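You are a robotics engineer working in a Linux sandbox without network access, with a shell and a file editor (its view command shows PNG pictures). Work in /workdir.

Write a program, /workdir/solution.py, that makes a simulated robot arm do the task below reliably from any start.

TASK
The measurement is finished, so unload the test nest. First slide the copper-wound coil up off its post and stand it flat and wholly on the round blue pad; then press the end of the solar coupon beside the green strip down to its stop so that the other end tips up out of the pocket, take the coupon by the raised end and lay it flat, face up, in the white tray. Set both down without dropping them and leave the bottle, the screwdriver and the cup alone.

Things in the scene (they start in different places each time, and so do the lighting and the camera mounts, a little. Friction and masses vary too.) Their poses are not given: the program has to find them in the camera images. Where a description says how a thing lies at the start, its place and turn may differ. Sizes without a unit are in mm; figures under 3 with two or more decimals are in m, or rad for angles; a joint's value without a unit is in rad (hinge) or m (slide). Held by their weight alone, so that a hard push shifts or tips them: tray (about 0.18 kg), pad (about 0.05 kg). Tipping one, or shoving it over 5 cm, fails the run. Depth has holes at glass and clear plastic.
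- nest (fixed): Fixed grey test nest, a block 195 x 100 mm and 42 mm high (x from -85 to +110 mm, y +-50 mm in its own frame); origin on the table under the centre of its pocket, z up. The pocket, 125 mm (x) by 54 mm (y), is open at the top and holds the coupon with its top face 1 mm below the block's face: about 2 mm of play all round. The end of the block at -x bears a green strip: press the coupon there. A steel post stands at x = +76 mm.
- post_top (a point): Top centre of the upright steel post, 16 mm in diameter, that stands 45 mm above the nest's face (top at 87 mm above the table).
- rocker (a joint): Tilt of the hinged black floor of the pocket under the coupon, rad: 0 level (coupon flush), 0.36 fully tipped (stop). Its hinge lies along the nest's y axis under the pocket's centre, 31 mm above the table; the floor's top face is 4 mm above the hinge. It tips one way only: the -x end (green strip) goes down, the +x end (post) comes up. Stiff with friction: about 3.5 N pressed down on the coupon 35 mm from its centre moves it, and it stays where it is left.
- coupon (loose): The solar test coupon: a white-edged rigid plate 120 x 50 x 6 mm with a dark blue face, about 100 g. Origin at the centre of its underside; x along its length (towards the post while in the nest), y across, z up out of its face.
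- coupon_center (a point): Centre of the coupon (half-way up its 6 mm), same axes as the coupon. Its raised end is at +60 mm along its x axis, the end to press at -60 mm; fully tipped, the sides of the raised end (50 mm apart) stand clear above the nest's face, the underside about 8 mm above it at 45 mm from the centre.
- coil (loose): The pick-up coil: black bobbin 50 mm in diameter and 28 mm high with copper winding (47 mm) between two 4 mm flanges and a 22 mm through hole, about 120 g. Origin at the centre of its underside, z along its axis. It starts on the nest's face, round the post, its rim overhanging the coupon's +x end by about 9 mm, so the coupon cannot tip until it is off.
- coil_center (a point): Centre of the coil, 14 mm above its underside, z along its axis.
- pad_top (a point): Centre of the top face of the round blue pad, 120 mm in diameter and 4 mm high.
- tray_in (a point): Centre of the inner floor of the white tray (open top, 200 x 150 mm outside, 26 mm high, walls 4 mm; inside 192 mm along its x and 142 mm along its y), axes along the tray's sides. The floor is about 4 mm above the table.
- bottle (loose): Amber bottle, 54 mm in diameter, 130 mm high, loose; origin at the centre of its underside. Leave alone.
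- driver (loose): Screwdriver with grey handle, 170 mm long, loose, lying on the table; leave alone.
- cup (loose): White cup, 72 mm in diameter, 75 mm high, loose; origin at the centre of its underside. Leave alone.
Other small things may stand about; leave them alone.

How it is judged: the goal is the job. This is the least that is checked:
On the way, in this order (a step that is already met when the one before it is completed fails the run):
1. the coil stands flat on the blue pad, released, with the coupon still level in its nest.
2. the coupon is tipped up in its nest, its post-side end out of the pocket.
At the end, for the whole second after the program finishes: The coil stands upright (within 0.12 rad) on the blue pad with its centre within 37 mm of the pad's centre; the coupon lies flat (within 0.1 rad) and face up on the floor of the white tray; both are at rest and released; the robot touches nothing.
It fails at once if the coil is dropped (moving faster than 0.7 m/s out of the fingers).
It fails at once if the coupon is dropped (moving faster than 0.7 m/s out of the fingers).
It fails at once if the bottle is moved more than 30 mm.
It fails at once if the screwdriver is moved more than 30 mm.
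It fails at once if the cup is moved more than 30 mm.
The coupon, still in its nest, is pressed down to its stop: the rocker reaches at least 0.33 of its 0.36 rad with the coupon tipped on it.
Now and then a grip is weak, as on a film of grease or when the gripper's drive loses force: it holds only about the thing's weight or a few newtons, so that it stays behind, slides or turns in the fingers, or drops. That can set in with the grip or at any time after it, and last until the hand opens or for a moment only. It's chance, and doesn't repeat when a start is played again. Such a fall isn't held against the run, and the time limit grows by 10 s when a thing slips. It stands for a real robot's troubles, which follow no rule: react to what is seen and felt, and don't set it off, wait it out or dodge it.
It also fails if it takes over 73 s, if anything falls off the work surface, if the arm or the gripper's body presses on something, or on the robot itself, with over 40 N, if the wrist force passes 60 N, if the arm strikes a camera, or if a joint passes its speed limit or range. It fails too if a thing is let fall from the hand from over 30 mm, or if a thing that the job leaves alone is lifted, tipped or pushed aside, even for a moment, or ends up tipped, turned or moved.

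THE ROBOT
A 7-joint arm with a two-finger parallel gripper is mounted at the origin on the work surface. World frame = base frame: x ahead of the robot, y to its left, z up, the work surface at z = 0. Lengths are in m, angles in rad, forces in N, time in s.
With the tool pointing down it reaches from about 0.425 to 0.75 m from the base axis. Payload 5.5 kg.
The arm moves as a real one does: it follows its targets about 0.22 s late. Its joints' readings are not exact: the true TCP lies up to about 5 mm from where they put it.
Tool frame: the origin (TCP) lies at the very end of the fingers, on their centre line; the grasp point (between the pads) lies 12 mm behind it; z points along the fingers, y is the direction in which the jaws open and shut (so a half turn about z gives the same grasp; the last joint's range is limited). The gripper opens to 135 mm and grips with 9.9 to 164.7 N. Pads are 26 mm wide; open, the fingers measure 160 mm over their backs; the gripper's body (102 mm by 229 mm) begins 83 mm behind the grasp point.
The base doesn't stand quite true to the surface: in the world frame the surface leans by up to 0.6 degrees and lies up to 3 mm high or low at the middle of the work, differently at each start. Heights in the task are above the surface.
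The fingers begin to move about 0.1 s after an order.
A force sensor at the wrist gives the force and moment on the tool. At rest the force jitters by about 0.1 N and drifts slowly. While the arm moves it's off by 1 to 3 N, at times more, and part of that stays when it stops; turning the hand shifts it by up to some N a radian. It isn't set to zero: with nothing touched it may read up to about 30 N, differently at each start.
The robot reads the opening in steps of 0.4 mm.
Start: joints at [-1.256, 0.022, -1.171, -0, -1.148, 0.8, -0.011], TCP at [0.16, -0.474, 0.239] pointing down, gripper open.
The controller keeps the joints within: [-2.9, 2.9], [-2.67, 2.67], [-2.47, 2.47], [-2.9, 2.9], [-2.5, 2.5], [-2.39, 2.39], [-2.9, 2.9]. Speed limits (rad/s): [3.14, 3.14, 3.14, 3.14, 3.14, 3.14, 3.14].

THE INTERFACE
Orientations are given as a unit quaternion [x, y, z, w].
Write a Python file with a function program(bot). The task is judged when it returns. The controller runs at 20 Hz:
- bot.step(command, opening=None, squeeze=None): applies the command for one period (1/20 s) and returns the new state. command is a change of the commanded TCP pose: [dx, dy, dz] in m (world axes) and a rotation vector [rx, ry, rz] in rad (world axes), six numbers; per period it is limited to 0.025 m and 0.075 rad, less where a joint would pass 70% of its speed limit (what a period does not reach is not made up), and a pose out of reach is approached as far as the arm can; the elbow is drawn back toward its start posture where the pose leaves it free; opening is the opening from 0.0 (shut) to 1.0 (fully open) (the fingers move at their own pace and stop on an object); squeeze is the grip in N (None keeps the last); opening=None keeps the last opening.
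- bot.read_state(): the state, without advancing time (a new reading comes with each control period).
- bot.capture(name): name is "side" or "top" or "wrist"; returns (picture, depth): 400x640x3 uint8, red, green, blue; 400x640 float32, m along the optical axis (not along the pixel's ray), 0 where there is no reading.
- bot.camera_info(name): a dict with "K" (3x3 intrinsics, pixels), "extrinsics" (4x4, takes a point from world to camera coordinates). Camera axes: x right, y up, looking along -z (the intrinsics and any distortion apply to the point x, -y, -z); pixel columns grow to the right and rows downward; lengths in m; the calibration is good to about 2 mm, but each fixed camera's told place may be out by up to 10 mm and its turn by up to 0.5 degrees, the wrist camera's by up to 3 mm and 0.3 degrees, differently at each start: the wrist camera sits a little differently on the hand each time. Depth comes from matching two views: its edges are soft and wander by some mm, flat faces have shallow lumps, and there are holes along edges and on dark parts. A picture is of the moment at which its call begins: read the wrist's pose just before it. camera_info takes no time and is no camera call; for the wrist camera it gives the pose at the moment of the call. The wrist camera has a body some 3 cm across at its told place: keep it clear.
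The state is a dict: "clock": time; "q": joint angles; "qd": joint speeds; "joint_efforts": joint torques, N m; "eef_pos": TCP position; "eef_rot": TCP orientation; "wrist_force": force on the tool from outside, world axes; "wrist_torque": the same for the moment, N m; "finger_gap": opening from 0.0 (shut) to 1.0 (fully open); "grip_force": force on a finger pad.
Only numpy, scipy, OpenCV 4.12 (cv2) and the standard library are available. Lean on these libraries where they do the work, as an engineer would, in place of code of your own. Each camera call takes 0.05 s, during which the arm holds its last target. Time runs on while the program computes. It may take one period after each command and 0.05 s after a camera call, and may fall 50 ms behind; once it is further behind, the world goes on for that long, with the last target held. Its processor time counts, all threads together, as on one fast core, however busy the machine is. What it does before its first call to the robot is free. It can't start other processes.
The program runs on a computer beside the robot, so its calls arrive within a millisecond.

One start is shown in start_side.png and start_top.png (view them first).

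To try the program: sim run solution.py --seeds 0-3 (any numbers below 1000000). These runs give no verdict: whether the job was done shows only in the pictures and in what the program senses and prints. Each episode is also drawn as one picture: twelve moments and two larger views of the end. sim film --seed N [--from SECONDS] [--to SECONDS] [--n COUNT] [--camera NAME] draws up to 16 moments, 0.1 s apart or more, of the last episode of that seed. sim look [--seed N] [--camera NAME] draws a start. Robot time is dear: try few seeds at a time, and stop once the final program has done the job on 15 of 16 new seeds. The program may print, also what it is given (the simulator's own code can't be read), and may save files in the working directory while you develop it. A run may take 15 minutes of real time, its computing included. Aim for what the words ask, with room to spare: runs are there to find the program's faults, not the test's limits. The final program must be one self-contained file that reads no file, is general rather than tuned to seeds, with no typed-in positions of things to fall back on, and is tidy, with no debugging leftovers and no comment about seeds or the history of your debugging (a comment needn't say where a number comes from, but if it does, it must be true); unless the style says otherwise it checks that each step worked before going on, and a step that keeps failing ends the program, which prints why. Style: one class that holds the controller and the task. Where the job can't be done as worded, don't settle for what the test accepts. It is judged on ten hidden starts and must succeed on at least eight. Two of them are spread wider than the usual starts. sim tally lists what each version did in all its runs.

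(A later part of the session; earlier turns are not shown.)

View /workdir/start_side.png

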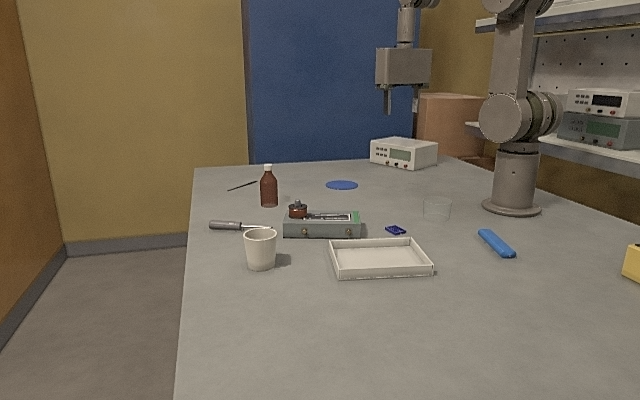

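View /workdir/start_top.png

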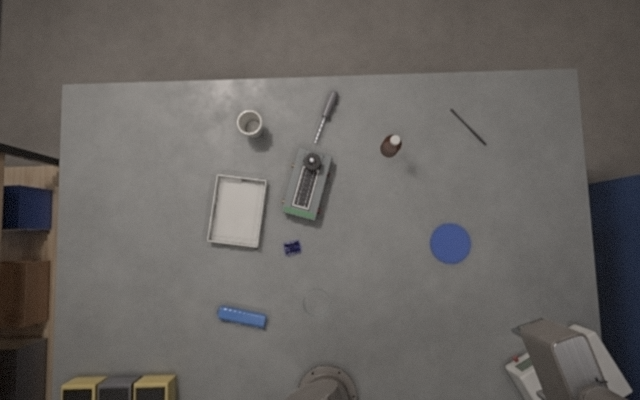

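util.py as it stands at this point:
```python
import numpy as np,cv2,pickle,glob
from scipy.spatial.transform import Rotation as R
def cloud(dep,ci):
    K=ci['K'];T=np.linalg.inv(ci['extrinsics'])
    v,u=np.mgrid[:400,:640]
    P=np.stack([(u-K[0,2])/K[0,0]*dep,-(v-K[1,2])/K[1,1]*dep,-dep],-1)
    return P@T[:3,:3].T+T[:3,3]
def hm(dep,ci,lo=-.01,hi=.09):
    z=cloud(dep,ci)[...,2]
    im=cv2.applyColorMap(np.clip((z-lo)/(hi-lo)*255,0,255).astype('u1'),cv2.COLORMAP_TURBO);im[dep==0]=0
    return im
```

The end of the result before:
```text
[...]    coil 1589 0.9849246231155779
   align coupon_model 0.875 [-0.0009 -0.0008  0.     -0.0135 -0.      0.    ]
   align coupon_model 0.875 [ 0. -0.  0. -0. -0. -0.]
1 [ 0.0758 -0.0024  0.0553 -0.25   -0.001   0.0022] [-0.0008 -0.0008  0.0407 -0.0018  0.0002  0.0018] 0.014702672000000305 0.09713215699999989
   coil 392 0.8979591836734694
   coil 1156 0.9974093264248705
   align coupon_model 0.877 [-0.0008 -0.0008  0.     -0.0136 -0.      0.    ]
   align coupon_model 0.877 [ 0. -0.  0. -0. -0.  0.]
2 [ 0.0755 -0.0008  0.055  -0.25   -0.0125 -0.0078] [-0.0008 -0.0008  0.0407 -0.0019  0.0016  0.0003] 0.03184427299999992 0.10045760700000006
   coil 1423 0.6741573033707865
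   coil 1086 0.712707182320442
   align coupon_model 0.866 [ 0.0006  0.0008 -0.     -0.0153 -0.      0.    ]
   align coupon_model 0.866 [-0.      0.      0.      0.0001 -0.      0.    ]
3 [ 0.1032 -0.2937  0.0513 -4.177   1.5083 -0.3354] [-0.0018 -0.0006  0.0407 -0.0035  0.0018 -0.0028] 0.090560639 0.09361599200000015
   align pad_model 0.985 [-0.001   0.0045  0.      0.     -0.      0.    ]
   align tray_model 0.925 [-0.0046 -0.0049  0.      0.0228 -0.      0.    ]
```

```bash
cd /workdir; cat > harness.txt <<'E'


import pickle, time, sys, traceback
class Tap:
    def __init__(s, bot): s.b=bot; s.log=[]; s.caps=[]; s.u=None; s.info=None
    def read_state(s): return s.b.read_state()
    def camera_info(s,n): s.info=s.b.camera_info(n); return s.info
    def where(s):
        f=sys._getframe(2); n=[]
        while f and len(n)<6:
            n.append(f.f_code.co_name); f=f.f_back
        return n
    def capture(s,n):
        st=s.b.read_state(); ci=s.b.camera_info(n); r=s.b.capture(n)
        s.caps.append(dict(name=n,rgb=r[0],depth=r[1],info=ci,state=st,where=s.where(),table=s.u.table,shift=s.u.mount_shift)); return r
    def step(s,c,opening=None,squeeze=None):
        if 'inject' in globals(): opening=inject(s,opening)
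        st=s.b.step(c,opening=opening,squeeze=squeeze)
        s.log.append((st,s.u.target,s.u.table,s.where())); return st
def program(bot):
    t=Tap(bot); u=NestUnloader(t); t.u=u
    try: u.run()
    except Exception: traceback.print_exc(file=sys.stdout)
    finally:
        tag='%03d_%03d'%tuple(abs(u.nest[:2,3])*1000) if u.nest is not None else 'none'
        print('log',tag)
        pickle.dump(dict(log=t.log,caps=t.caps,nest=u.nest,pad=u.pad,tray=u.tray,terrain=u.terrain),open('data/run_%s.pkl'%tag,'wb'))
E
cat > tr.py <<'E'
from util import *
import sys, solution as S
np.set_printoptions(precision=1,suppress=True,linewidth=220)
d=pickle.load(open('data/run_%s.pkl'%sys.argv[1],'rb'));a,b=map(float,sys.argv[2:4]);k=int(sys.argv[4]) if len(sys.argv)>4 else 1
f0=d['log'][0][0]['wrist_force'];N=np.linalg.inv(d['nest'])
for st,tg,tb,w in d['log'][::k]:
    if a<=st['clock']<=b:
        p=(N@np.linalg.inv(tb)@np.r_[st['eef_pos'],1])[:3]*1e3
        print('%.2f'%st['clock'],p,(N@tg)[:3,3]*1e3-p,N[:3,:3]@(st['wrist_force']-f0),'%.1f %.0f'%(st['finger_gap']*135,st['grip_force']),'/'.join(w[1:4]))
E
cat solution.py harness.txt > dev.py; sim run dev.py --seeds 0
```

```text
seed 0: stopped at 31.05 s: the program stopped with an error, or used up its computing time (31.05 s, 0.2 s of it while the program computed)
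  peaks (forces smoothed over 0.04 s; joint_speed as a share of its limit): {'wrist_N': 18.94, 'joint_speed': 0.26}
  printed:
    Traceback (most recent call last):
      File "/workdir/dev.py", line 739, in program
        pickle.dump(dict(log=t.log,caps=t.caps,nest=u.nest,pad=u.pad,tray=u.tray,terrain=u.terrain),open('data/run_%s.pkl'%tag,'wb'))
        ~~~~~~~~~~~^^^^^^^^^^^^^^^^^^^^^^^^^^^^^^^^^^^^^^^^^^^^^^^^^^^^^^^^^^^^^^^^^^^^^^^^^^^^^^^^^^^^^^^^^^^^^^^^^^^^^^^^^^^^^^^^^^
    OSError: [Errno 27] File too large
    coupon [-0.0074  0.0006  0.0393 -0.0021  0.3604 -0.0047]
    tray 0.9788381047543575 [-0.0009 -0.0029  0.     -0.0035 -0.      0.    ]
    end [-0.      0.001   0.0094 -0.0034 -0.0034 -0.0049]
    done after 31.0 s
    log 499_001
seed 0 drawn, picture: /workdir/pics/film_6_0.png
1 run
```

View /workdir/pics/film_6_0.png

```bash
cd /workdir; ls -la data; df -h . | tail -1
```

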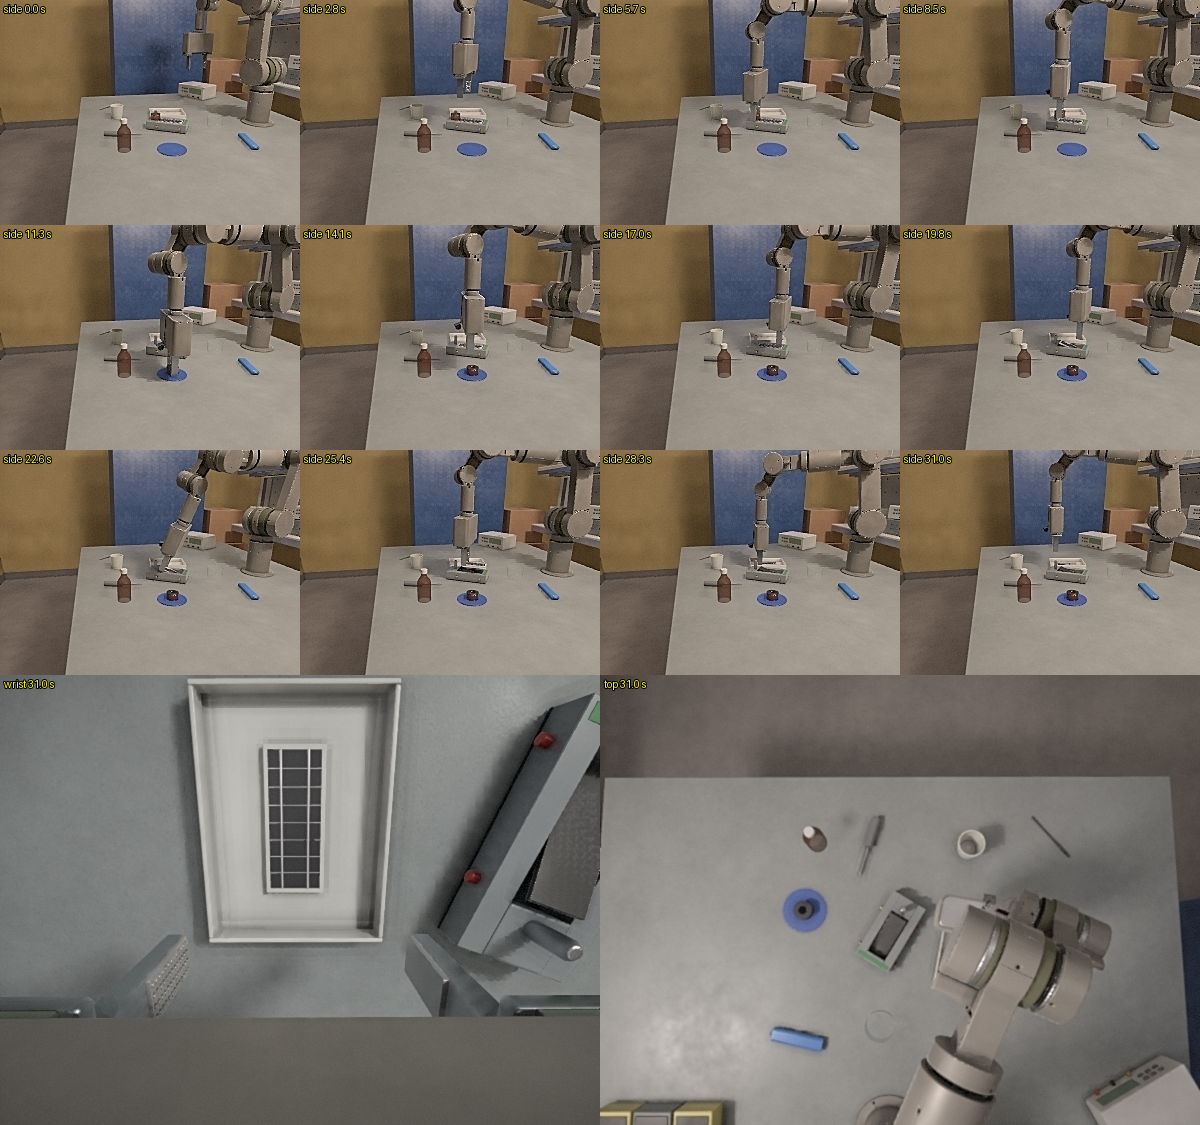

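```text
total 123800
drwxr-xr-x 2 agent agent     4096 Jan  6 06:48 .
drwxr-xr-x 4 agent agent     4096 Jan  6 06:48 ..
-rw-r--r-- 1 agent agent 67108864 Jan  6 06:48 run_499_001.pkl
-rw-r--r-- 1 agent agent  5377955 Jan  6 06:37 start_1799217427786076099.pkl
-rw-r--r-- 1 agent agent  5377955 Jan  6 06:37 start_1799217427873771671.pkl
-rw-r--r-- 1 agent agent 16279808 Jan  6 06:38 views_1799217531906430711.pkl
-rw-r--r-- 1 agent agent 16295711 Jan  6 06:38 views_1799217533057477935.pkl
-rw-r--r-- 1 agent agent 16316915 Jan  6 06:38 views_1799217534155962660.pkl
/dev/vda        252G  1.9G   80G   3% /
```

```bash
cd /workdir; rm data/run_*; python3 - <<'E'
s=open('harness.txt').read()
s=s.replace("        print('log',tag)\n","""        print('log',tag)
        for c in t.caps:
            c['rgb']=cv2.imencode('.jpg',c['rgb'],[1,80 if c['where'][0]=='holding' else 98])[1]
            c['depth']=cv2.imencode('.png',(np.clip(c['depth'],0,6)*1e4).round().astype('u2'))[1]
""")
open('harness.txt','w').write(s)
E
cat >> util.py <<'E'
def load(tag):
    d=pickle.load(open('data/run_%s.pkl'%tag,'rb'))
    for c in d['caps']:
        c['rgb']=cv2.imdecode(c['rgb'],1);c['depth']=cv2.imdecode(c['depth'],-1).astype('f4')/1e4
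    return d
E
cat solution.py harness.txt > dev.py; sim run dev.py --seeds 1-4
```

```text
seed 1: ran (29.96 s, 0.51 s of it while the program computed)
  peaks (forces smoothed over 0.04 s; joint_speed as a share of its limit): {'wrist_N': 26.47, 'joint_speed': 0.46}
  printed:
    coupon [-0.008  -0.0007  0.0389 -0.0032  0.3606 -0.0039]
    26.0 s: the grip did not hold; setting down and looking again
    end [ 0.0242 -0.2564  0.0396  0.2858  0.2679  0.0011]
    done after 28.4 s
    log 609_062
seed 2: ran (27.41 s, 0.41 s of it while the program computed)
  peaks (forces smoothed over 0.04 s; joint_speed as a share of its limit): {'wrist_N': 21.97, 'joint_speed': 0.4}
  printed:
    coupon [-6.600e-03  1.000e-04  3.920e-02  2.200e-03  3.605e-01 -3.500e-03]
    23.5 s: the grip did not hold; setting down and looking again
    end [-0.1192  0.3651  0.0401  2.9674 -0.2714  0.    ]
    done after 25.9 s
    log 491_077
seed 3: ran (27.92 s, 0.47 s of it while the program computed)
  peaks (forces smoothed over 0.04 s; joint_speed as a share of its limit): {'wrist_N': 22.58, 'joint_speed': 0.38}
  printed:
    coupon [-0.0072 -0.001   0.0404 -0.0046  0.3624  0.0018]
    24.1 s: the grip did not hold; setting down and looking again
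    end [-0.2392 -0.2834  0.0407  0.1091  0.275  -0.0011]
    done after 26.3 s
    log 428_056
seed 4: ran (36.43 s, 0.23 s of it while the program computed)
  peaks (forces smoothed over 0.04 s; joint_speed as a share of its limit): {'wrist_N': 26.79, 'joint_speed': 0.27}
  printed:
    7.0 s: the grip did not hold; setting down and looking again
    13.6 s: the grip did not hold; setting down and looking again
    20.0 s: the grip did not hold; setting down and looking again
    26.3 s: the grip did not hold; setting down and looking again
    32.7 s: the grip did not hold; setting down and looking again
    stopped after 35.0 s: the coil could not be stood on the pad
    log 486_045
seed 1 drawn, picture: /workdir/pics/film_10_1.png
seed 2 drawn, picture: /workdir/pics/film_10_2.png
seed 3 drawn, picture: /workdir/pics/film_10_3.png
seed 4 drawn, picture: /workdir/pics/film_10_4.png
4 run
```

```bash
cd /workdir; python3 tr.py 491_077 14.5 24.5; echo; python3 tr.py 486_045 5 8
```

```text
14.54 [-40.9   8.1  71.3] [-2.1 -8.1 -0.3] [-1.1 -0.1 -0.5] 0.4 0 move/travel/press
14.59 [-41.5   5.4  71.3] [-1.5 -5.4 -0.3] [-0.8  1.2  0.5] 0.4 0 move/travel/press
14.64 [-42.    3.6  71.4] [-1.  -3.6 -0.4] [-0.4  1.2  0.2] 0.4 0 move/travel/press
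14.69 [-42.3   2.5  71.4] [-0.7 -2.5 -0.4] [-0.1  0.9 -0. ] 0.4 0 move/travel/press
14.74 [-42.5   1.8  71.5] [-0.5 -1.8 -0.5] [-0.3  1.1  0. ] 0.4 0 move/travel/press
14.79 [-42.6   1.4  71.5] [-0.4 -1.4 -1.7] [-0.6  1.1 -0.1] 0.4 0 move/press/move_coupon
14.84 [-42.8   1.1  71.5] [-0.2 -1.1 -4. ] [-0.5  1.1 -0.1] 0.4 0 move/press/move_coupon
14.89 [-42.9   0.8  71.1] [-0.1 -0.8 -7.1] [-0.2  1.4  0.3] 0.4 0 move/press/move_coupon
14.94 [-43.3   0.6  70.2] [ 0.3 -0.6 -9.7] [-0.3  0.8  0.2] 0.4 0 move/press/move_coupon
14.99 [-43.9   0.4  68.6] [  0.9  -0.4 -11.6] [-0.7  1.1  0.4] 0.4 0 move/press/move_coupon
15.04 [-44.7   0.2  66.7] [  1.7  -0.2 -13.2] [-0.5  1.   0.4] 0.4 0 move/press/move_coupon
15.09 [-45.2  -0.   64.4] [  2.2   0.  -14.4] [-1.8  1.5  0.2] 0.4 0 move/press/move_coupon
15.14 [-44.7   0.1  62.1] [  1.7  -0.1 -15. ] [-0.5  1.2  0.6] 0.4 0 move/press/move_coupon
15.19 [-43.6   0.3  59.8] [  0.6  -0.3 -14.3] [-0.3  1.9 -0.2] 0.4 0 move/press/move_coupon
15.24 [-42.8   0.5  57.3] [ -0.2  -0.5 -12.3] [-0.6  1.4  0.3] 0.4 0 move/press/move_coupon
15.29 [-42.6   0.5  54.5] [-0.4 -0.5 -9.5] [-0.4  1.4  0.1] 0.4 0 move/press/move_coupon
15.34 [-42.7   0.5  52. ] [-0.3 -0.5 -7. ] [-0.3  1.5  0.2] 0.4 0 move/press/move_coupon
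15.39 [-42.9   0.4  50.1] [-0.1 -0.4 -5.1] [-0.4  1.   0.1] 0.4 0 move/press/move_coupon
15.44 [-43.    0.4  48.7] [-0.  -0.4 -3.7] [-0.2  1.3  0.1] 0.4 0 move/press/move_coupon
15.49 [-43.    0.3  47.7] [-0.  -0.3 -2.7] [-0.5  1.4  0.5] 0.4 0 move/press/move_coupon
15.54 [-43.    0.3  47. ] [ 0.  -0.3 -2. ] [-0.6  1.3  0. ] 0.4 0 move/press/move_coupon
15.59 [-43.    0.3  46.6] [ 0.  -0.3 -1.6] [-0.5  1.3  0.2] 0.4 0 move/press/move_coupon
15.64 [-43.    0.3  46.3] [ 0.  -0.3 -1.3] [-0.4  1.3  0.2] 0.4 0 resting_force/touch/press
15.69 [-43.    0.3  46. ] [ 0.  -0.3 -1. ] [-0.3  1.4  0.2] 0.4 0 resting_force/touch/press
15.74 [-43.    0.3  45.9] [-0.  -0.3 -0.9] [-0.4  1.3  0.1] 0.4 0 resting_force/touch/press
15.79 [-43.    0.3  45.8] [-0.  -0.3 -1.1] [-0.5  1.3  0.2] 0.4 0 touch/press/move_coupon
15.84 [-42.9   0.3  45.7] [-0.1 -0.3 -1.4] [-0.5  1.4  0.2] 0.4 0 touch/press/move_coupon
15.89 [-42.9   0.3  45.5] [-0.1 -0.3 -1.6] [-0.4  1.5  0.3] 0.4 0 touch/press/move_coupon
15.94 [-42.9   0.3  45.3] [-0.1 -0.3 -1.7] [-0.3  1.6  0.3] 0.4 0 touch/press/move_coupon
15.99 [-43.    0.3  45.1] [ 0.  -0.3 -1.8] [-0.5  1.2  0.4] 0.4 0 touch/press/move_coupon
16.04 [-43.1   0.3  44.8] [ 0.1 -0.3 -1.9] [-0.5  1.2  0.5] 0.4 0 touch/press/move_coupon
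16.09 [-43.2   0.2  44.5] [ 0.2 -0.2 -1.9] [-0.5  1.6  0.4] 0.4 0 touch/press/move_coupon
16.14 [-43.3   0.2  44.1] [ 0.3 -0.2 -1.9] [-0.6  1.3  0.1] 0.4 0 touch/press/move_coupon
16.19 [-43.5   0.2  43.8] [ 0.5 -0.2 -2. ] [-0.1  1.4  0.1] 0.4 0 touch/press/move_coupon
16.24 [-43.4   0.2  43.5] [ 0.4 -0.2 -2. ] [-0.1  1.   0. ] 0.4 0 touch/press/move_coupon
16.29 [-43.    0.3  43.1] [ 0.  -0.3 -2. ] [ 0.2  1.2 -0.1] 0.4 0 touch/press/move_coupon
16.34 [-42.8   0.   42.8] [-0.2 -0.  -2. ] [-0.   1.1  0.3] 0.4 0 touch/press/move_coupon
16.39 [-42.7  -0.4  42.5] [-0.3  0.4 -2. ] [-0.2  0.9 -0. ] 0.4 0 touch/press/move_coupon
16.44 [-42.8  -0.6  42.1] [-0.2  0.6 -2. ] [-0.1  1.3 -0.2] 0.4 0 touch/press/move_coupon
16.49 [-42.8  -0.6  41.8] [-0.2  0.6 -2. ] [-0.  1. -0.] 0.4 0 touch/press/move_coupon
16.54 [-42.8  -0.6  41.4] [-0.2  0.6 -2. ] [-0.2  1.   0.1] 0.4 0 touch/press/move_coupon
16.59 [-42.8  -0.6  41.1] [-0.2  0.6 -2. ] [-0.2  1.2  0.2] 0.4 0 touch/press/move_coupon
16.64 [-42.8  -0.6  40.7] [-0.2  0.6 -2. ] [-0.3  1.2  0.1] 0.4 0 touch/press/move_coupon
16.69 [-42.8  -0.6  40.4] [-0.2  0.6 -2. ] [-0.5  1.1  2. ] 0.4 1 touch/press/move_coupon
16.74 [-42.8  -0.6  40.1] [-0.2  0.6 -2.1] [-1.1  1.2  3.9] 0.4 2 touch/press/move_coupon
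16.79 [-42.9  -0.7  39.9] [-0.1  0.7 -2.2] [-1.3  1.5  4. ] 0.4 2 touch/press/move_coupon
16.84 [-43.   -0.7  39.6] [ 0.   0.7 -2.3] [-1.3  2.1  4.1] 0.4 2 touch/press/move_coupon
16.89 [-43.   -0.7  39.2] [-0.   0.7 -2.3] [-1.9  0.7  4.8] 0.4 2 touch/press/move_coupon
16.94 [-42.9  -0.7  38.8] [-0.1  0.7 -2.2] [-2.   1.   4.8] 0.4 2 touch/press/move_coupon
16.99 [-43.   -0.7  38.4] [-0.   0.7 -2.1] [-1.8  1.2  4.3] 0.4 2 touch/press/move_coupon
17.04 [-43.   -0.7  38. ] [-0.   0.7 -2.1] [-2.1  1.2  4.3] 0.4 2 touch/press/move_coupon
17.09 [-43.   -0.7  37.6] [-0.   0.7 -2.1] [-2.2  1.4  4.5] 0.4 2 touch/press/move_coupon
17.14 [-43.   -0.7  37.2] [ 0.   0.7 -2. ] [-2.4  1.4  4.3] 0.4 2 touch/press/move_coupon
17.19 [-43.   -0.7  36.9] [ 0.   0.7 -2. ] [-2.6  1.1  4.4] 0.4 2 touch/press/move_coupon
17.24 [-43.   -0.7  36.5] [ 0.   0.7 -2. ] [-2.5  1.4  4.5] 0.4 2 touch/press/move_coupon
17.29 [-43.   -0.7  36.1] [ 0.   0.7 -2. ] [-2.5  1.3  4.4] 0.4 2 touch/press/move_coupon
17.34 [-43.   -0.7  35.8] [ 0.   0.7 -2. ] [-2.7  1.6  4.5] 0.4 2 touch/press/move_coupon
17.39 [-43.   -0.7  35.4] [ 0.   0.7 -2. ] [-2.7  1.4  4.5] 0.4 2 touch/press/move_coupon
17.44 [-43.   -0.7  35.1] [ 0.   0.7 -2. ] [-2.8  1.2  3.9] 0.4 2 touch/press/move_coupon
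17.49 [-43.   -0.7  34.7] [ 0.   0.7 -2. ] [-2.7  1.1  4.1] 0.4 2 touch/press/move_coupon
17.54 [-43.   -0.7  34.4] [ 0.   0.7 -2. ] [-2.7  1.4  4.3] 0.4 2 touch/press/move_coupon
17.59 [-43.   -0.8  34. ] [ 0.   0.8 -2. ] [-2.6  1.2  4.4] 0.4 2 touch/press/move_coupon
17.64 [-43.   -0.8  33.7] [ 0.   0.8 -2. ] [-3.1  1.1  4.4] 0.4 2 touch/press/move_coupon
17.69 [-43.   -0.8  33.3] [ 0.   0.8 -2. ] [-3.   1.1  4.4] 0.4 2 touch/press/move_coupon
17.74 [-43.   -0.8  33. ] [ 0.   0.8 -2. ] [-3.1  1.   4.2] 0.4 2 touch/press/move_coupon
17.79 [-43.   -0.8  32.6] [-0.   0.8 -2. ] [-3.4  1.2  4.3] 0.4 2 touch/press/move_coupon
17.84 [-43.   -0.8  32.3] [-0.   0.8 -2. ] [-3.3  1.4  4.5] 0.4 2 touch/press/move_coupon
17.89 [-43.   -0.8  31.9] [-0.   0.8 -2. ] [-3.5  1.3  4.2] 0.4 2 touch/press/move_coupon
17.94 [-43.   -0.8  31.6] [-0.   0.8 -2. ] [-3.5  1.1  4.2] 0.4 2 touch/press/move_coupon
17.99 [-43.   -0.8  31.2] [-0.   0.8 -2. ] [-3.6  1.2  4.4] 0.4 2 touch/press/move_coupon
18.04 [-43.   -0.8  30.9] [-0.   0.8 -2. ] [-3.5  1.   4.4] 0.4 2 touch/press/move_coupon
18.09 [-43.   -0.8  30.5] [-0.   0.8 -2. ] [-3.5  1.3  4.3] 0.4 2 touch/press/move_coupon
18.14 [-43.   -0.8  30.2] [-0.   0.8 -2. ] [-3.5  1.5  4.2] 0.4 2 touch/press/move_coupon
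18.19 [-43.   -0.8  29.8] [-0.   0.8 -2. ] [-3.3  1.4  4.4] 0.4 2 touch/press/move_coupon
18.24 [-43.   -0.8  29.5] [-0.   0.8 -2. ] [-3.4  1.7  4.4] 0.4 2 touch/press/move_coupon
18.29 [-43.   -0.8  29.1] [-0.   0.8 -2. ] [-3.9  1.6  6. ] 0.4 3 touch/press/move_coupon
18.34 [-42.9  -0.8  28.9] [-0.1  0.8 -2.1] [-4.8  1.5 10.3] 0.4 6 touch/press/move_coupon
18.39 [-42.9  -0.8  28.8] [-0.1  0.8 -2.4] [-5.7  1.4 13.3] 0.4 7 touch/press/move_coupon
18.44 [-42.9  -0.8  28.7] [-0.1  0.8 -0.9] [-6.4  1.4 16.7] 0.4 9 touch/press/move_coupon
18.49 [-42.9  -0.8  28.7] [-0.1  0.8 -0.8] [-7.2  1.1 17.7] 0.4 9 wait/press/move_coupon
18.54 [-42.9  -0.8  28.7] [-0.1  0.8 -0.8] [-7.2  1.1 17.7] 0.4 9 wait/press/move_coupon
18.59 [-42.9  -0.8  28.7] [-0.1  0.8 -0.8] [-7.1  1.2 17.7] 0.4 9 wait/press/move_coupon
18.64 [-42.9  -0.8  28.7] [-0.1  0.8 -0.8] [-7.1  1.2 17.7] 0.4 9 wait/press/move_coupon
18.69 [-42.9  -0.8  28.7] [-0.1  0.8 -0.8] [-7.2  1.1 17.7] 0.4 9 wait/press/move_coupon
18.74 [-42.9  -0.8  28.7] [-0.1  0.8 -0.8] [-7.1  1.3 17.8] 0.4 9 wait/press/move_coupon
18.79 [-42.9  -0.8  28.7] [-0.1  0.8  0.8] [-7.2  1.2 17.8] 0.4 9 move/press/move_coupon
18.84 [-42.9  -0.8  28.7] [-0.1  0.8  4.2] [-7.1  1.2 17.7] 0.4 9 move/press/move_coupon
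18.89 [-42.9  -0.8  28.7] [-0.1  0.8  9.2] [-7.2  1.2 17.8] 0.4 9 move/press/move_coupon
18.94 [-42.9  -0.8  28.7] [-0.1  0.8 14.2] [-7.1  1.2 17.7] 0.4 9 move/press/move_coupon
18.99 [-42.9  -0.8  28.8] [-0.1  0.8 19.1] [-8.9  0.9 11.8] 0.4 7 move/press/move_coupon
19.04 [-41.5  -0.5  29.8] [-1.5  0.5 23. ] [-1.5  1.  -0.5] 0.4 1 move/press/move_coupon
19.09 [-40.4  -0.1  32.2] [-2.6  0.1 25.6] [ 1.1  1.1 -2.4] 0.4 0 move/press/move_coupon
19.14 [-41.2  -0.3  36.4] [-1.8  0.3 26.5] [ 0.4  1.  -1.1] 0.4 0 move/press/move_coupon
19.19 [-42.3  -0.5  41.7] [-0.7  0.5 26.1] [-0.7  0.9 -0.1] 0.4 0 move/press/move_coupon
19.24 [-42.7  -0.5  47.6] [-0.3  0.5 25.2] [-0.8  0.3  0.3] 0.4 0 move/press/move_coupon
19.29 [-42.5  -0.4  53.7] [-0.5  0.4 24.2] [-0.1  0.9 -0.1] 0.4 0 move/press/move_coupon
19.34 [-42.3  -0.3  59.6] [-0.7  0.3 22.6] [-0.6  0.9  0.1] 0.4 0 move/press/move_coupon
19.39 [-42.2  -0.2  65.3] [-0.8  0.2 19.6] [-0.2  1.5 -0.4] 0.4 0 move/press/move_coupon
19.44 [-42.2  -0.1  70.7] [-0.8  0.1 15.3] [-0.3  1.6 -0.2] 0.4 0 move/press/move_coupon
19.49 [-42.2  -0.1  75.3] [ 0.6  0.1 10.7] [-0.1  0.9  0.3] 0.4 0 move/travel/move_coupon
19.54 [-42.2  -0.   79. ] [3.5 0.  7. ] [-0.3  1.5  0.4] 0.4 0 move/travel/move_coupon
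19.59 [-41.8   0.1  81.5] [ 7.6 -0.1  4.5] [-0.5  1.   0.2] 4.8 0 move/travel/move_coupon
19.64 [-41.1   0.3  84. ] [12.6 -0.3  2.1] [ 0.2  0.6 -1.4] 12.9 0 move/travel/move_coupon
19.69 [-39.9   0.3  87. ] [18.7 -0.3 -0.2] [-1.   0.7  1.1] 22.5 0 move/travel/move_coupon
19.74 [-37.3  -0.2  88.3] [24.8  0.2  0.4] [-0.7  1.6  0.5] 32.1 0 move/travel/move_coupon
19.79 [-33.7  -0.8  88.7] [30.7  0.8  2.3] [-1.1  1.1  0.3] 42.0 0 move/travel/move_coupon
19.84 [-28.9  -1.2  89.1] [33.9  1.2  4.2] [-1.4  0.1  0.1] 52.3 0 move/travel/move_coupon
19.89 [-22.2  -1.4  90.1] [33.9  1.4  5.5] [-2.2  1.9 -0.2] 60.8 0 move/travel/move_coupon
19.94 [-14.7  -1.6  91.5] [31.6  1.6  6.4] [-0.3  1.7 -0.6] 64.1 0 move/travel/move_coupon
19.99 [-7.4 -1.8 93.3] [27.9  1.8  6.9] [-0.5 -0.   0. ] 65.2 0 move/travel/move_coupon
20.04 [-0.6 -2.1 95.3] [23.4  2.1  6.4] [-0.6  1.4  0.4] 65.6 0 move/travel/move_coupon
20.09 [ 5.3 -2.2 97.5] [18.3  2.2  4.8] [-0.4  1.8  0.2] 66.0 0 move/travel/move_coupon
20.14 [10.1 -2.4 99.6] [13.5  2.4  2.7] [0.1 1.6 0.4] 66.0 0 move/travel/move_coupon
20.19 [ 13.8  -2.4 101.3] [9.7 2.4 1. ] [-0.3  1.3  0.9] 66.0 0 move/travel/move_coupon
20.24 [ 16.9  -2.1 102.4] [ 6.7  2.1 -0.1] [-0.   1.3  0.2] 66.0 0 move/travel/move_coupon
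20.29 [ 19.1  -1.7 103. ] [ 4.5  1.7 -0.7] [-0.4  0.7  0.3] 66.0 0 move/travel/move_coupon
20.34 [ 20.5  -1.4 103.2] [ 3.   1.4 -0.9] [-0.1  0.9  0.2] 66.0 0 move/travel/move_coupon
20.39 [ 21.4  -1.1 103.2] [ 2.2  1.1 -0.9] [-0.4  1.4 -0.1] 66.0 0 move/travel/move_coupon
20.44 [ 22.   -0.9 103.1] [ 1.6  0.9 -0.8] [-0.5  1.3  0.5] 66.0 0 move/travel/move_coupon
20.60 [ 22.9  -0.6 102.9] [ 1.   0.6 -2.2] [-0.5  1.3  0.2] 66.0 0 move/grasp/move_coupon
20.65 [ 23.1  -0.5 102.7] [ 1.5  0.5 -5.3] [-0.6  1.5  0.6] 66.0 0 move/grasp/move_coupon
20.70 [ 23.4  -0.4 102.3] [ 2.3  0.5 -9.8] [-0.4  1.6  0.3] 66.0 0 move/grasp/move_coupon
20.75 [ 24.   -0.3 101.6] [  2.9   0.4 -13.9] [-0.8  1.5  0.8] 66.0 0 move/grasp/move_coupon
20.80 [ 24.9  -0.1 100.5] [  3.    0.2 -17.7] [-0.8  1.3  0.6] 66.0 0 move/grasp/move_coupon
20.85 [26.3  0.2 98.8] [  2.7  -0.1 -20.9] [-0.7  1.   1.4] 66.0 0 move/grasp/move_coupon
20.90 [27.4  0.4 95.5] [  2.7  -0.3 -22.5] [-1.   0.5  1.3] 66.0 0 move/grasp/move_coupon
20.95 [28.2  0.5 91. ] [  3.   -0.4 -22.9] [-0.2  0.7  0.7] 66.0 0 move/grasp/move_coupon
21.00 [28.9  0.6 86. ] [  3.4  -0.5 -22.8] [-0.3  1.3  1. ] 66.0 0 move/grasp/move_coupon
21.05 [29.7  0.7 80.9] [  3.4  -0.5 -21.2] [-0.7  1.8  1. ] 66.0 0 move/grasp/move_coupon
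21.10 [30.5  0.8 75.7] [  3.   -0.6 -18. ] [-0.4  1.7  0.3] 66.0 0 move/grasp/move_coupon
21.15 [31.3  0.9 71. ] [  2.4  -0.7 -13.6] [-1.1  0.7 -0. ] 66.0 0 move/grasp/move_coupon
21.20 [31.9  0.9 66.9] [  1.9  -0.8 -10.1] [-1.2  1.4 -0.2] 66.0 0 move/grasp/move_coupon
21.25 [32.3  1.  63.9] [ 1.8 -0.8 -7.9] [-1.1  1.8 -0.4] 66.0 0 move/grasp/move_coupon
21.30 [32.7  1.  61.6] [ 1.9 -0.9 -7.1] [-0.6  1.8 -0.3] 66.0 0 move/grasp/move_coupon
21.35 [33.1  1.1 59.9] [ 2.1 -1.  -6.7] [-0.6  1.3  0.3] 66.0 0 move/grasp/move_coupon
21.40 [33.6  1.3 58.3] [ 2.2 -1.1 -6.6] [-0.6  1.1 -0.1] 66.0 0 move/grasp/move_coupon
21.45 [34.   1.4 56.9] [ 2.1 -1.3 -6.3] [-0.9  1.1  0.4] 66.0 0 move/grasp/move_coupon
21.50 [34.5  1.3 55.5] [ 1.8 -1.2 -5.5] [-0.2  1.4  0.2] 66.0 0 move/grasp/move_coupon
21.55 [35.   1.2 54.2] [ 1.4 -1.  -4.3] [-0.4  1.3  0. ] 66.0 0 move/grasp/move_coupon
21.60 [35.4  0.9 53. ] [ 1.  -0.8 -3.2] [-0.7  1.   0.2] 66.0 0 move/grasp/move_coupon
21.65 [35.7  0.7 52.2] [ 0.7 -0.6 -2.3] [-0.7  1.1  0.4] 66.0 0 move/grasp/move_coupon
21.70 [36.   0.5 51.6] [ 0.5 -0.4 -1.7] [-0.6  1.   0.7] 66.0 0 move/grasp/move_coupon
21.75 [36.1  0.3 51.1] [ 0.3 -0.2 -1.3] [-0.7  1.   0.5] 66.0 0 move/grasp/move_coupon
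21.80 [36.3  0.2 50.9] [ 0.2 -0.  -1. ] [-0.5  1.   0.3] 66.0 0 move/grasp/move_coupon
21.85 [36.4  0.1 50.7] [ 0.1  0.1 -0.9] [-0.4  0.8  0.3] 66.0 0 move/grasp/move_coupon
21.90 [36.4  0.  50.6] [-0.   0.1 -0.8] [-0.4  0.8  0.4] 66.0 0 move/grasp/move_coupon
21.95 [36.5 -0.  50.6] [-0.1  0.3 -1.5] [-0.3  0.8  0.3] 66.0 0 trim/grasp/move_coupon
22.00 [36.5 -0.1 50.5] [-0.1  0.3 -1.4] [-0.2  0.8  0.4] 66.0 0 wait/trim/grasp
22.05 [36.5 -0.1 50.3] [-0.1  0.3 -1.2] [-0.2  0.7  0.4] 66.0 0 wait/trim/grasp
22.10 [36.5 -0.1 50.1] [-0.   0.3 -1. ] [-0.3  0.9  0.4] 66.0 0 wait/trim/grasp
22.15 [36.4 -0.1 49.9] [-0.   0.3 -0.8] [-0.5  1.1  0.6] 66.0 0 wait/trim/grasp
22.20 [36.4 -0.1 49.8] [ 0.   0.3 -0.7] [-0.6  1.2  0.5] 66.0 0 wait/trim/grasp
22.25 [36.4 -0.1 49.7] [-0.   0.3 -0.6] [-0.4  1.2  0.4] 66.0 0 wait/trim/grasp
22.30 [36.5 -0.1 49.7] [-0.   0.3 -0.6] [-0.3  1.3  0.5] 66.0 0 resting_force/grasp/move_coupon
22.35 [36.5 -0.  49.7] [-0.1  0.3 -0.6] [-0.4  1.2  0.4] 66.0 0 resting_force/grasp/move_coupon
22.40 [36.5 -0.  49.6] [-0.1  0.3 -0.5] [-0.4  1.1  0.5] 66.0 0 resting_force/grasp/move_coupon
22.45 [36.5 -0.  49.6] [-0.1  0.3 -0.5] [-0.5  1.2  0.5] 66.0 0 wait/set_fingers/grasp
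22.50 [36.6 -0.  49.6] [-0.1  0.3 -0.5] [-0.5  1.   0.4] 66.0 0 wait/set_fingers/grasp
22.55 [36.6 -0.1 49.6] [-0.2  0.4 -0.5] [-0.3  1.   0.3] 61.6 0 wait/set_fingers/grasp
22.60 [36.8 -0.5 49.7] [-0.4  0.7 -0.6] [-0.5  0.5  0.2] 56.8 0 wait/set_fingers/grasp
22.65 [36.9 -0.6 49.7] [-0.4  0.9 -0.6] [-0.6  0.9  0.3] 54.9 0 set_fingers/grasp/move_coupon
22.70 [36.9 -0.6 49.7] [-0.5  0.9 -0.6] [-0.6  1.   0.5] 54.2 0 set_fingers/grasp/move_coupon
22.75 [36.9 -0.6 49.7] [-0.5  0.8 -0.6] [-0.6  1.   0.4] 54.2 0 set_fingers/grasp/move_coupon
22.80 [36.9 -0.6 49.7] [-0.5  0.8 -0.6] [-0.6  0.9  0.4] 54.2 0 wait/set_fingers/grasp
22.85 [37.  -0.6 49.6] [-0.5  0.8 -0.5] [-0.6  1.   0.3] 54.2 0 wait/set_fingers/grasp
22.90 [37.  -0.5 49.7] [-0.6  0.8 -0.6] [-0.2  1.8  0.7] 49.8 10 wait/set_fingers/grasp
22.95 [37.  -0.5 49.7] [-0.6  0.8 -0.6] [-0.7  0.9  0.5] 49.4 40 wait/set_fingers/grasp
23.00 [37.  -0.5 49.7] [-0.6  0.8 -0.6] [-0.9  0.8  0.6] 49.4 40 set_fingers/grasp/move_coupon
23.10 [37.  -0.5 49.7] [-0.4  0.8 -0.3] [-0.8  0.9  0.6] 49.4 40 move/draw_out/move_coupon
23.15 [37.  -0.5 49.7] [-0.1  0.8  0.3] [-0.8  0.8  0.6] 49.4 40 move/draw_out/move_coupon
23.25 [37.9 -1.  48.7] [0.1 1.2 3.1] [-4.7  4.2 10.9] 49.4 40 move/draw_out/move_coupon
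23.30 [38.3 -2.  48.5] [-0.4  1.1  0.2] [-5.   3.6  9.6] 49.4 40 halt/move/draw_out
23.35 [38.3 -2.9 48.5] [-0.4  1.9  0.2] [-2.6  2.9 10. ] 49.4 40 halt/move/draw_out
23.40 [38.3 -2.8 48.5] [-0.4  1.9  0.2] [-4.5  2.6  8.7] 49.4 40 halt/move/draw_out
23.45 [38.3 -2.9 48.3] [-0.4  1.9  0.3] [-1.6  2.7 12.5] 49.4 40 halt/move/draw_out
23.50 [38.4 -2.8 48.1] [-0.5  1.9  0.6] [-0.4  0.6 15.6] 49.4 40 halt/move/draw_out
23.55 [38.4 -2.8 47.9] [-0.5  1.8  0.7] [-1.  -2.3 17.1] 49.4 40 resting_force/touch/abandon
23.60 [38.5 -2.8 47.8] [-0.6  1.8  0.8] [-1.3 -4.  18.7] 49.4 40 resting_force/touch/abandon
23.65 [38.5 -2.9 47.8] [-0.7  1.9  0.9] [-2.5  0.2 18.6] 49.4 40 resting_force/touch/abandon
23.70 [38.6 -2.9 47.7] [-0.7  1.9 -0.1] [-2.9  0.1 19.5] 49.4 40 touch/abandon/move_coupon
23.75 [38.6 -2.9 47.7] [-0.7  1.9 -1. ] [-1.9 -0.4 19.8] 49.4 40 touch/abandon/move_coupon
23.80 [38.7 -2.9 47.5] [-0.8  1.9 -1.8] [-2.3 -1.6 20.3] 49.4 40 touch/abandon/move_coupon
23.85 [38.9 -2.9 47.1] [-1.   1.9 -2.5] [-3.9  1.4 22. ] 49.4 40 touch/abandon/move_coupon
23.90 [39.2 -2.9 46.8] [-1.3  1.9 -3.1] [-4.2  0.7 22.9] 49.4 40 touch/abandon/move_coupon
23.95 [39.4 -2.9 46.3] [-1.6  1.9  1.3] [-3.   0.7 22.1] 49.4 40 touch/abandon/move_coupon
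24.00 [39.6 -2.9 46. ] [-1.8  1.9  1.6] [-3.2  0.8 22. ] 49.4 40 wait/set_fingers/release
24.05 [39.7 -2.9 46. ] [-1.8  1.9  1.6] [-3.   1.1 21.7] 49.4 40 wait/set_fingers/release
24.10 [39.1 -3.  45.4] [-1.2  2.1  2.3] [0.1 2.5 6. ] 53.8 4 wait/set_fingers/release
24.15 [39.1 -3.  45.4] [-1.2  2.1  2.3] [-0.6  2.9  7.6] 60.8 4 wait/set_fingers/release
24.20 [39.1 -3.  45.4] [-1.2  2.1  2.3] [-0.5  2.7  7.5] 64.1 3 set_fingers/release/abandon
24.25 [39.1 -3.  45.4] [-1.2  2.1  2.3] [-0.3  2.8  7.4] 65.2 4 set_fingers/release/abandon
24.30 [39.1 -3.  45.4] [-1.2  2.1  2.3] [-0.4  2.9  7.5] 65.6 3 set_fingers/release/abandon
24.35 [39.1 -3.  45.4] [-1.8  2.1  3.9] [-0.4  2.7  7.6] 66.0 3 move/release/abandon
24.40 [39.1 -3.  45.4] [-3.   2.1  7. ] [-0.4  2.8  7.5] 66.0 3 move/release/abandon
24.45 [39.1 -3.  45.6] [-4.8  2.1 11.4] [-0.5  1.5  0.2] 66.0 0 move/release/abandon
24.50 [39.6 -2.9 46.9] [-7.1  1.9 14.8] [0.5 0.4 0.1] 66.0 0 move/release/abandon

5.03 [77.  -0.7 46.9] [-0.2  0.7 -0.9] [ 3.  -0.4 -0.1] 75.9 0 move/grasp/pick_coil
5.08 [77.  -0.7 46.8] [-0.2  0.7 -0.8] [ 3.  -0.4 -0.1] 75.9 0 move/grasp/pick_coil
5.12 [77.  -0.7 46.7] [-0.3  1.4 -1.5] [ 3.  -0.4 -0.2] 75.9 0 trim/grasp/pick_coil
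5.17 [77.  -0.7 46.6] [-0.4  1.4 -1.5] [ 3.  -0.4  0. ] 75.9 0 wait/trim/grasp
5.22 [77.  -0.7 46.4] [-0.3  1.4 -1.3] [ 3.3 -0.5 -0.1] 75.9 0 wait/trim/grasp
5.28 [76.9 -0.7 46.2] [-0.3  1.4 -1. ] [ 3.  -0.7  0.2] 75.9 0 wait/trim/grasp
5.33 [76.9 -0.7 46.1] [-0.3  1.4 -0.9] [ 3.  -0.6  0.1] 75.9 0 wait/trim/grasp
5.38 [76.9 -0.7 45.9] [-0.3  1.4 -0.8] [ 2.9 -0.5  0.1] 75.9 0 wait/trim/grasp
5.42 [76.9 -0.7 45.9] [-0.2  1.4 -0.7] [ 2.9 -0.5  0. ] 75.9 0 wait/trim/grasp
5.47 [76.9 -0.7 45.8] [-0.2  1.4 -0.6] [ 3.2 -0.6 -0. ] 75.9 0 resting_force/grasp/pick_coil
5.53 [76.9 -0.7 45.8] [-0.2  1.4 -0.6] [ 3.1 -0.6  0.1] 75.9 0 resting_force/grasp/pick_coil
5.58 [76.9 -0.7 45.8] [-0.2  1.4 -0.6] [ 3.1 -0.6  0. ] 75.9 0 resting_force/grasp/pick_coil
5.62 [76.9 -0.7 45.8] [-0.2  1.4 -0.6] [ 3.1 -0.5  0.1] 75.9 0 wait/set_fingers/grasp
5.67 [76.9 -0.7 45.8] [-0.2  1.4 -0.6] [ 3.1 -0.6  0.2] 75.9 0 wait/set_fingers/grasp
5.72 [76.9 -0.7 45.8] [-0.2  1.4 -0.6] [ 3.1 -0.6  0.2] 71.5 0 wait/set_fingers/grasp
5.78 [76.9 -0.7 45.7] [-0.2  1.4 -0.6] [ 3.  -0.6  0.2] 63.4 0 wait/set_fingers/grasp
5.83 [76.9 -0.7 45.7] [-0.2  1.4 -0.6] [ 3.1 -0.6  0.1] 57.5 0 set_fingers/grasp/pick_coil
5.88 [76.9 -0.7 45.7] [-0.2  1.4 -0.6] [ 3.  -0.6  0.1] 55.3 0 set_fingers/grasp/pick_coil
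5.92 [76.9 -0.7 45.7] [-0.2  1.4 -0.6] [ 3.1 -0.6  0.1] 54.5 0 set_fingers/grasp/pick_coil
5.97 [76.9 -0.7 45.7] [-0.2  1.4 -0.6] [ 3.1 -0.5  0.1] 54.2 0 set_fingers/grasp/pick_coil
6.03 [76.9 -0.7 45.7] [-0.2  1.4 -0.6] [ 3.  -0.6  0.1] 54.2 0 wait/set_fingers/grasp
6.08 [76.9 -0.7 45.7] [-0.2  1.4 -0.6] [ 3.1 -0.7  0. ] 54.2 0 wait/set_fingers/grasp
6.12 [76.9 -0.7 45.7] [-0.3  1.5 -0.6] [ 3.1 -1.1  0.1] 49.8 3 wait/set_fingers/grasp
6.17 [76.9 -0.7 45.8] [-0.3  1.4 -0.6] [ 1.1 -0.   8.7] 47.5 55 wait/set_fingers/grasp
6.22 [76.9 -0.7 45.8] [-0.3  1.4 -0.6] [ 1.1 -0.1  9.5] 47.5 56 set_fingers/grasp/pick_coil
6.33 [76.9 -0.7 45.8] [-0.3  1.4  0.4] [ 1.1 -0.2  9.4] 47.5 57 move/pick_coil/move_coil
6.38 [76.9 -0.7 45.8] [-0.3  1.4  2.4] [ 1.  -0.2  9.5] 47.5 57 move/pick_coil/move_coil
6.47 [76.9 -0.7 45.8] [-0.3  1.4  8.4] [ 0.9 -0.3  9.4] 47.5 57 move/pick_coil/move_coil
6.53 [76.9 -0.7 45.8] [-0.3  1.4 11.4] [ 1.  -0.3  9.4] 47.5 57 move/pick_coil/move_coil
6.58 [76.9 -0.7 45.8] [-0.3  1.4 14.4] [ 1.  -0.2  7.5] 47.5 56 move/pick_coil/move_coil
6.67 [78.4 -0.5 48. ] [-1.8  1.3 18.2] [ 4.  -0.8 -1.4] 47.5 56 move/pick_coil/move_coil
6.72 [78.  -0.6 50.3] [-1.4  1.3 18.9] [ 3.  -0.1 -1.6] 47.5 56 move/pick_coil/move_coil
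6.78 [76.9 -0.7 53. ] [-0.3  1.4 19.2] [ 2.2 -0.7 -2.7] 47.5 56 move/pick_coil/move_coil
6.83 [76.3 -0.8 56.7] [ 0.6  0.1 -3.7] [ 2.5 -0.3 -1. ] 47.5 56 halt/move/pick_coil
6.88 [76.6 -0.8 59.7] [ 0.3  0.  -6.7] [ 2.9 -0.8  1.3] 47.5 56 halt/move/pick_coil
6.92 [76.7 -0.8 59.9] [ 0.3  0.  -6.9] [ 1.9 -0.9 -2.7] 47.5 56 halt/move/pick_coil
6.97 [76.7 -0.8 59.9] [ 0.2  0.  -6.9] [ 2.7 -1.1 -1.9] 47.5 56 halt/move/pick_coil
7.03 [76.7 -0.8 60. ] [ 0.2  0.  -7. ] [ 2.8 -0.9 -1. ] 47.5 56 halt/move/pick_coil
7.08 [76.3 -0.8 59.5] [ 0.7  0.1 -6.5] [ 3.2 -1.  -0.7] 47.5 56 resting_force/touch/abandon
7.12 [75.7 -0.9 58.6] [ 1.3  0.2 -5.6] [ 3.1 -1.  -1.5] 47.5 56 resting_force/touch/abandon
7.17 [75.8 -0.9 57.7] [ 1.1  0.1 -4.7] [ 3.1 -0.8 -1.1] 47.5 56 resting_force/touch/abandon
7.22 [75.8 -0.9 56.9] [ 1.1  0.1 -4.9] [ 2.8 -0.9 -1.1] 47.5 56 touch/abandon/move_coil
7.28 [76.1 -0.8 56.3] [ 0.8  0.1 -5.3] [ 3.1 -0.7 -0.8] 47.5 56 touch/abandon/move_coil
7.33 [76.6 -0.8 55.7] [ 0.4  0.  -5.7] [ 3.6 -0.5 -0.7] 47.5 56 touch/abandon/move_coil
7.38 [76.9 -0.7 55. ] [ 0.1  0.  -6. ] [ 3.1 -0.8 -1.1] 47.5 56 touch/abandon/move_coil
7.42 [77.  -0.7 54.3] [-0.1 -0.  -6.3] [ 2.9 -0.6 -1.1] 47.5 56 touch/abandon/move_coil
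7.47 [77.2 -0.7 53.6] [-0.3 -0.  -6.6] [ 2.9 -0.7 -0.9] 47.5 56 touch/abandon/move_coil
7.53 [77.4 -0.7 52.9] [-0.4 -0.1 -6.9] [ 2.9 -0.8 -1.1] 47.5 56 touch/abandon/move_coil
7.58 [77.5 -0.7 52.1] [-0.6 -0.1 -7.1] [ 2.8 -0.7 -0.9] 47.5 56 touch/abandon/move_coil
7.62 [77.6 -0.6 51. ] [-0.7 -0.1 -7. ] [ 3.3 -0.6 -0.9] 47.5 56 touch/abandon/move_coil
7.67 [77.5 -0.7 49.6] [-0.6 -0.1 -6.6] [ 3.2 -0.4 -1. ] 47.5 56 touch/abandon/move_coil
7.72 [77.3 -0.7 48.2] [-0.4 -0.1 -6.2] [ 3.2 -0.7 -1. ] 47.5 56 touch/abandon/move_coil
7.78 [77.2 -0.7 46.8] [-0.3 -0.  -5.8] [ 3.3 -1.1 -1.2] 47.5 56 touch/abandon/move_coil
7.83 [77.1 -0.7 45.8] [-0.2 -0.  -5.8] [-1.  -2.  17.7] 47.5 58 touch/abandon/move_coil
7.88 [77.2 -0.7 45.7] [-0.3 -0.  -1.7] [-2.  -2.2 25.5] 47.5 58 touch/abandon/move_coil
7.92 [77.2 -0.7 45.7] [-0.3 -0.  -1.7] [-3.  -2.1 26.5] 47.5 58 wait/set_fingers/release
7.97 [77.2 -0.7 45.7] [-0.3 -0.  -1.7] [-3.  -2.1 26.3] 47.5 58 wait/set_fingers/release
```

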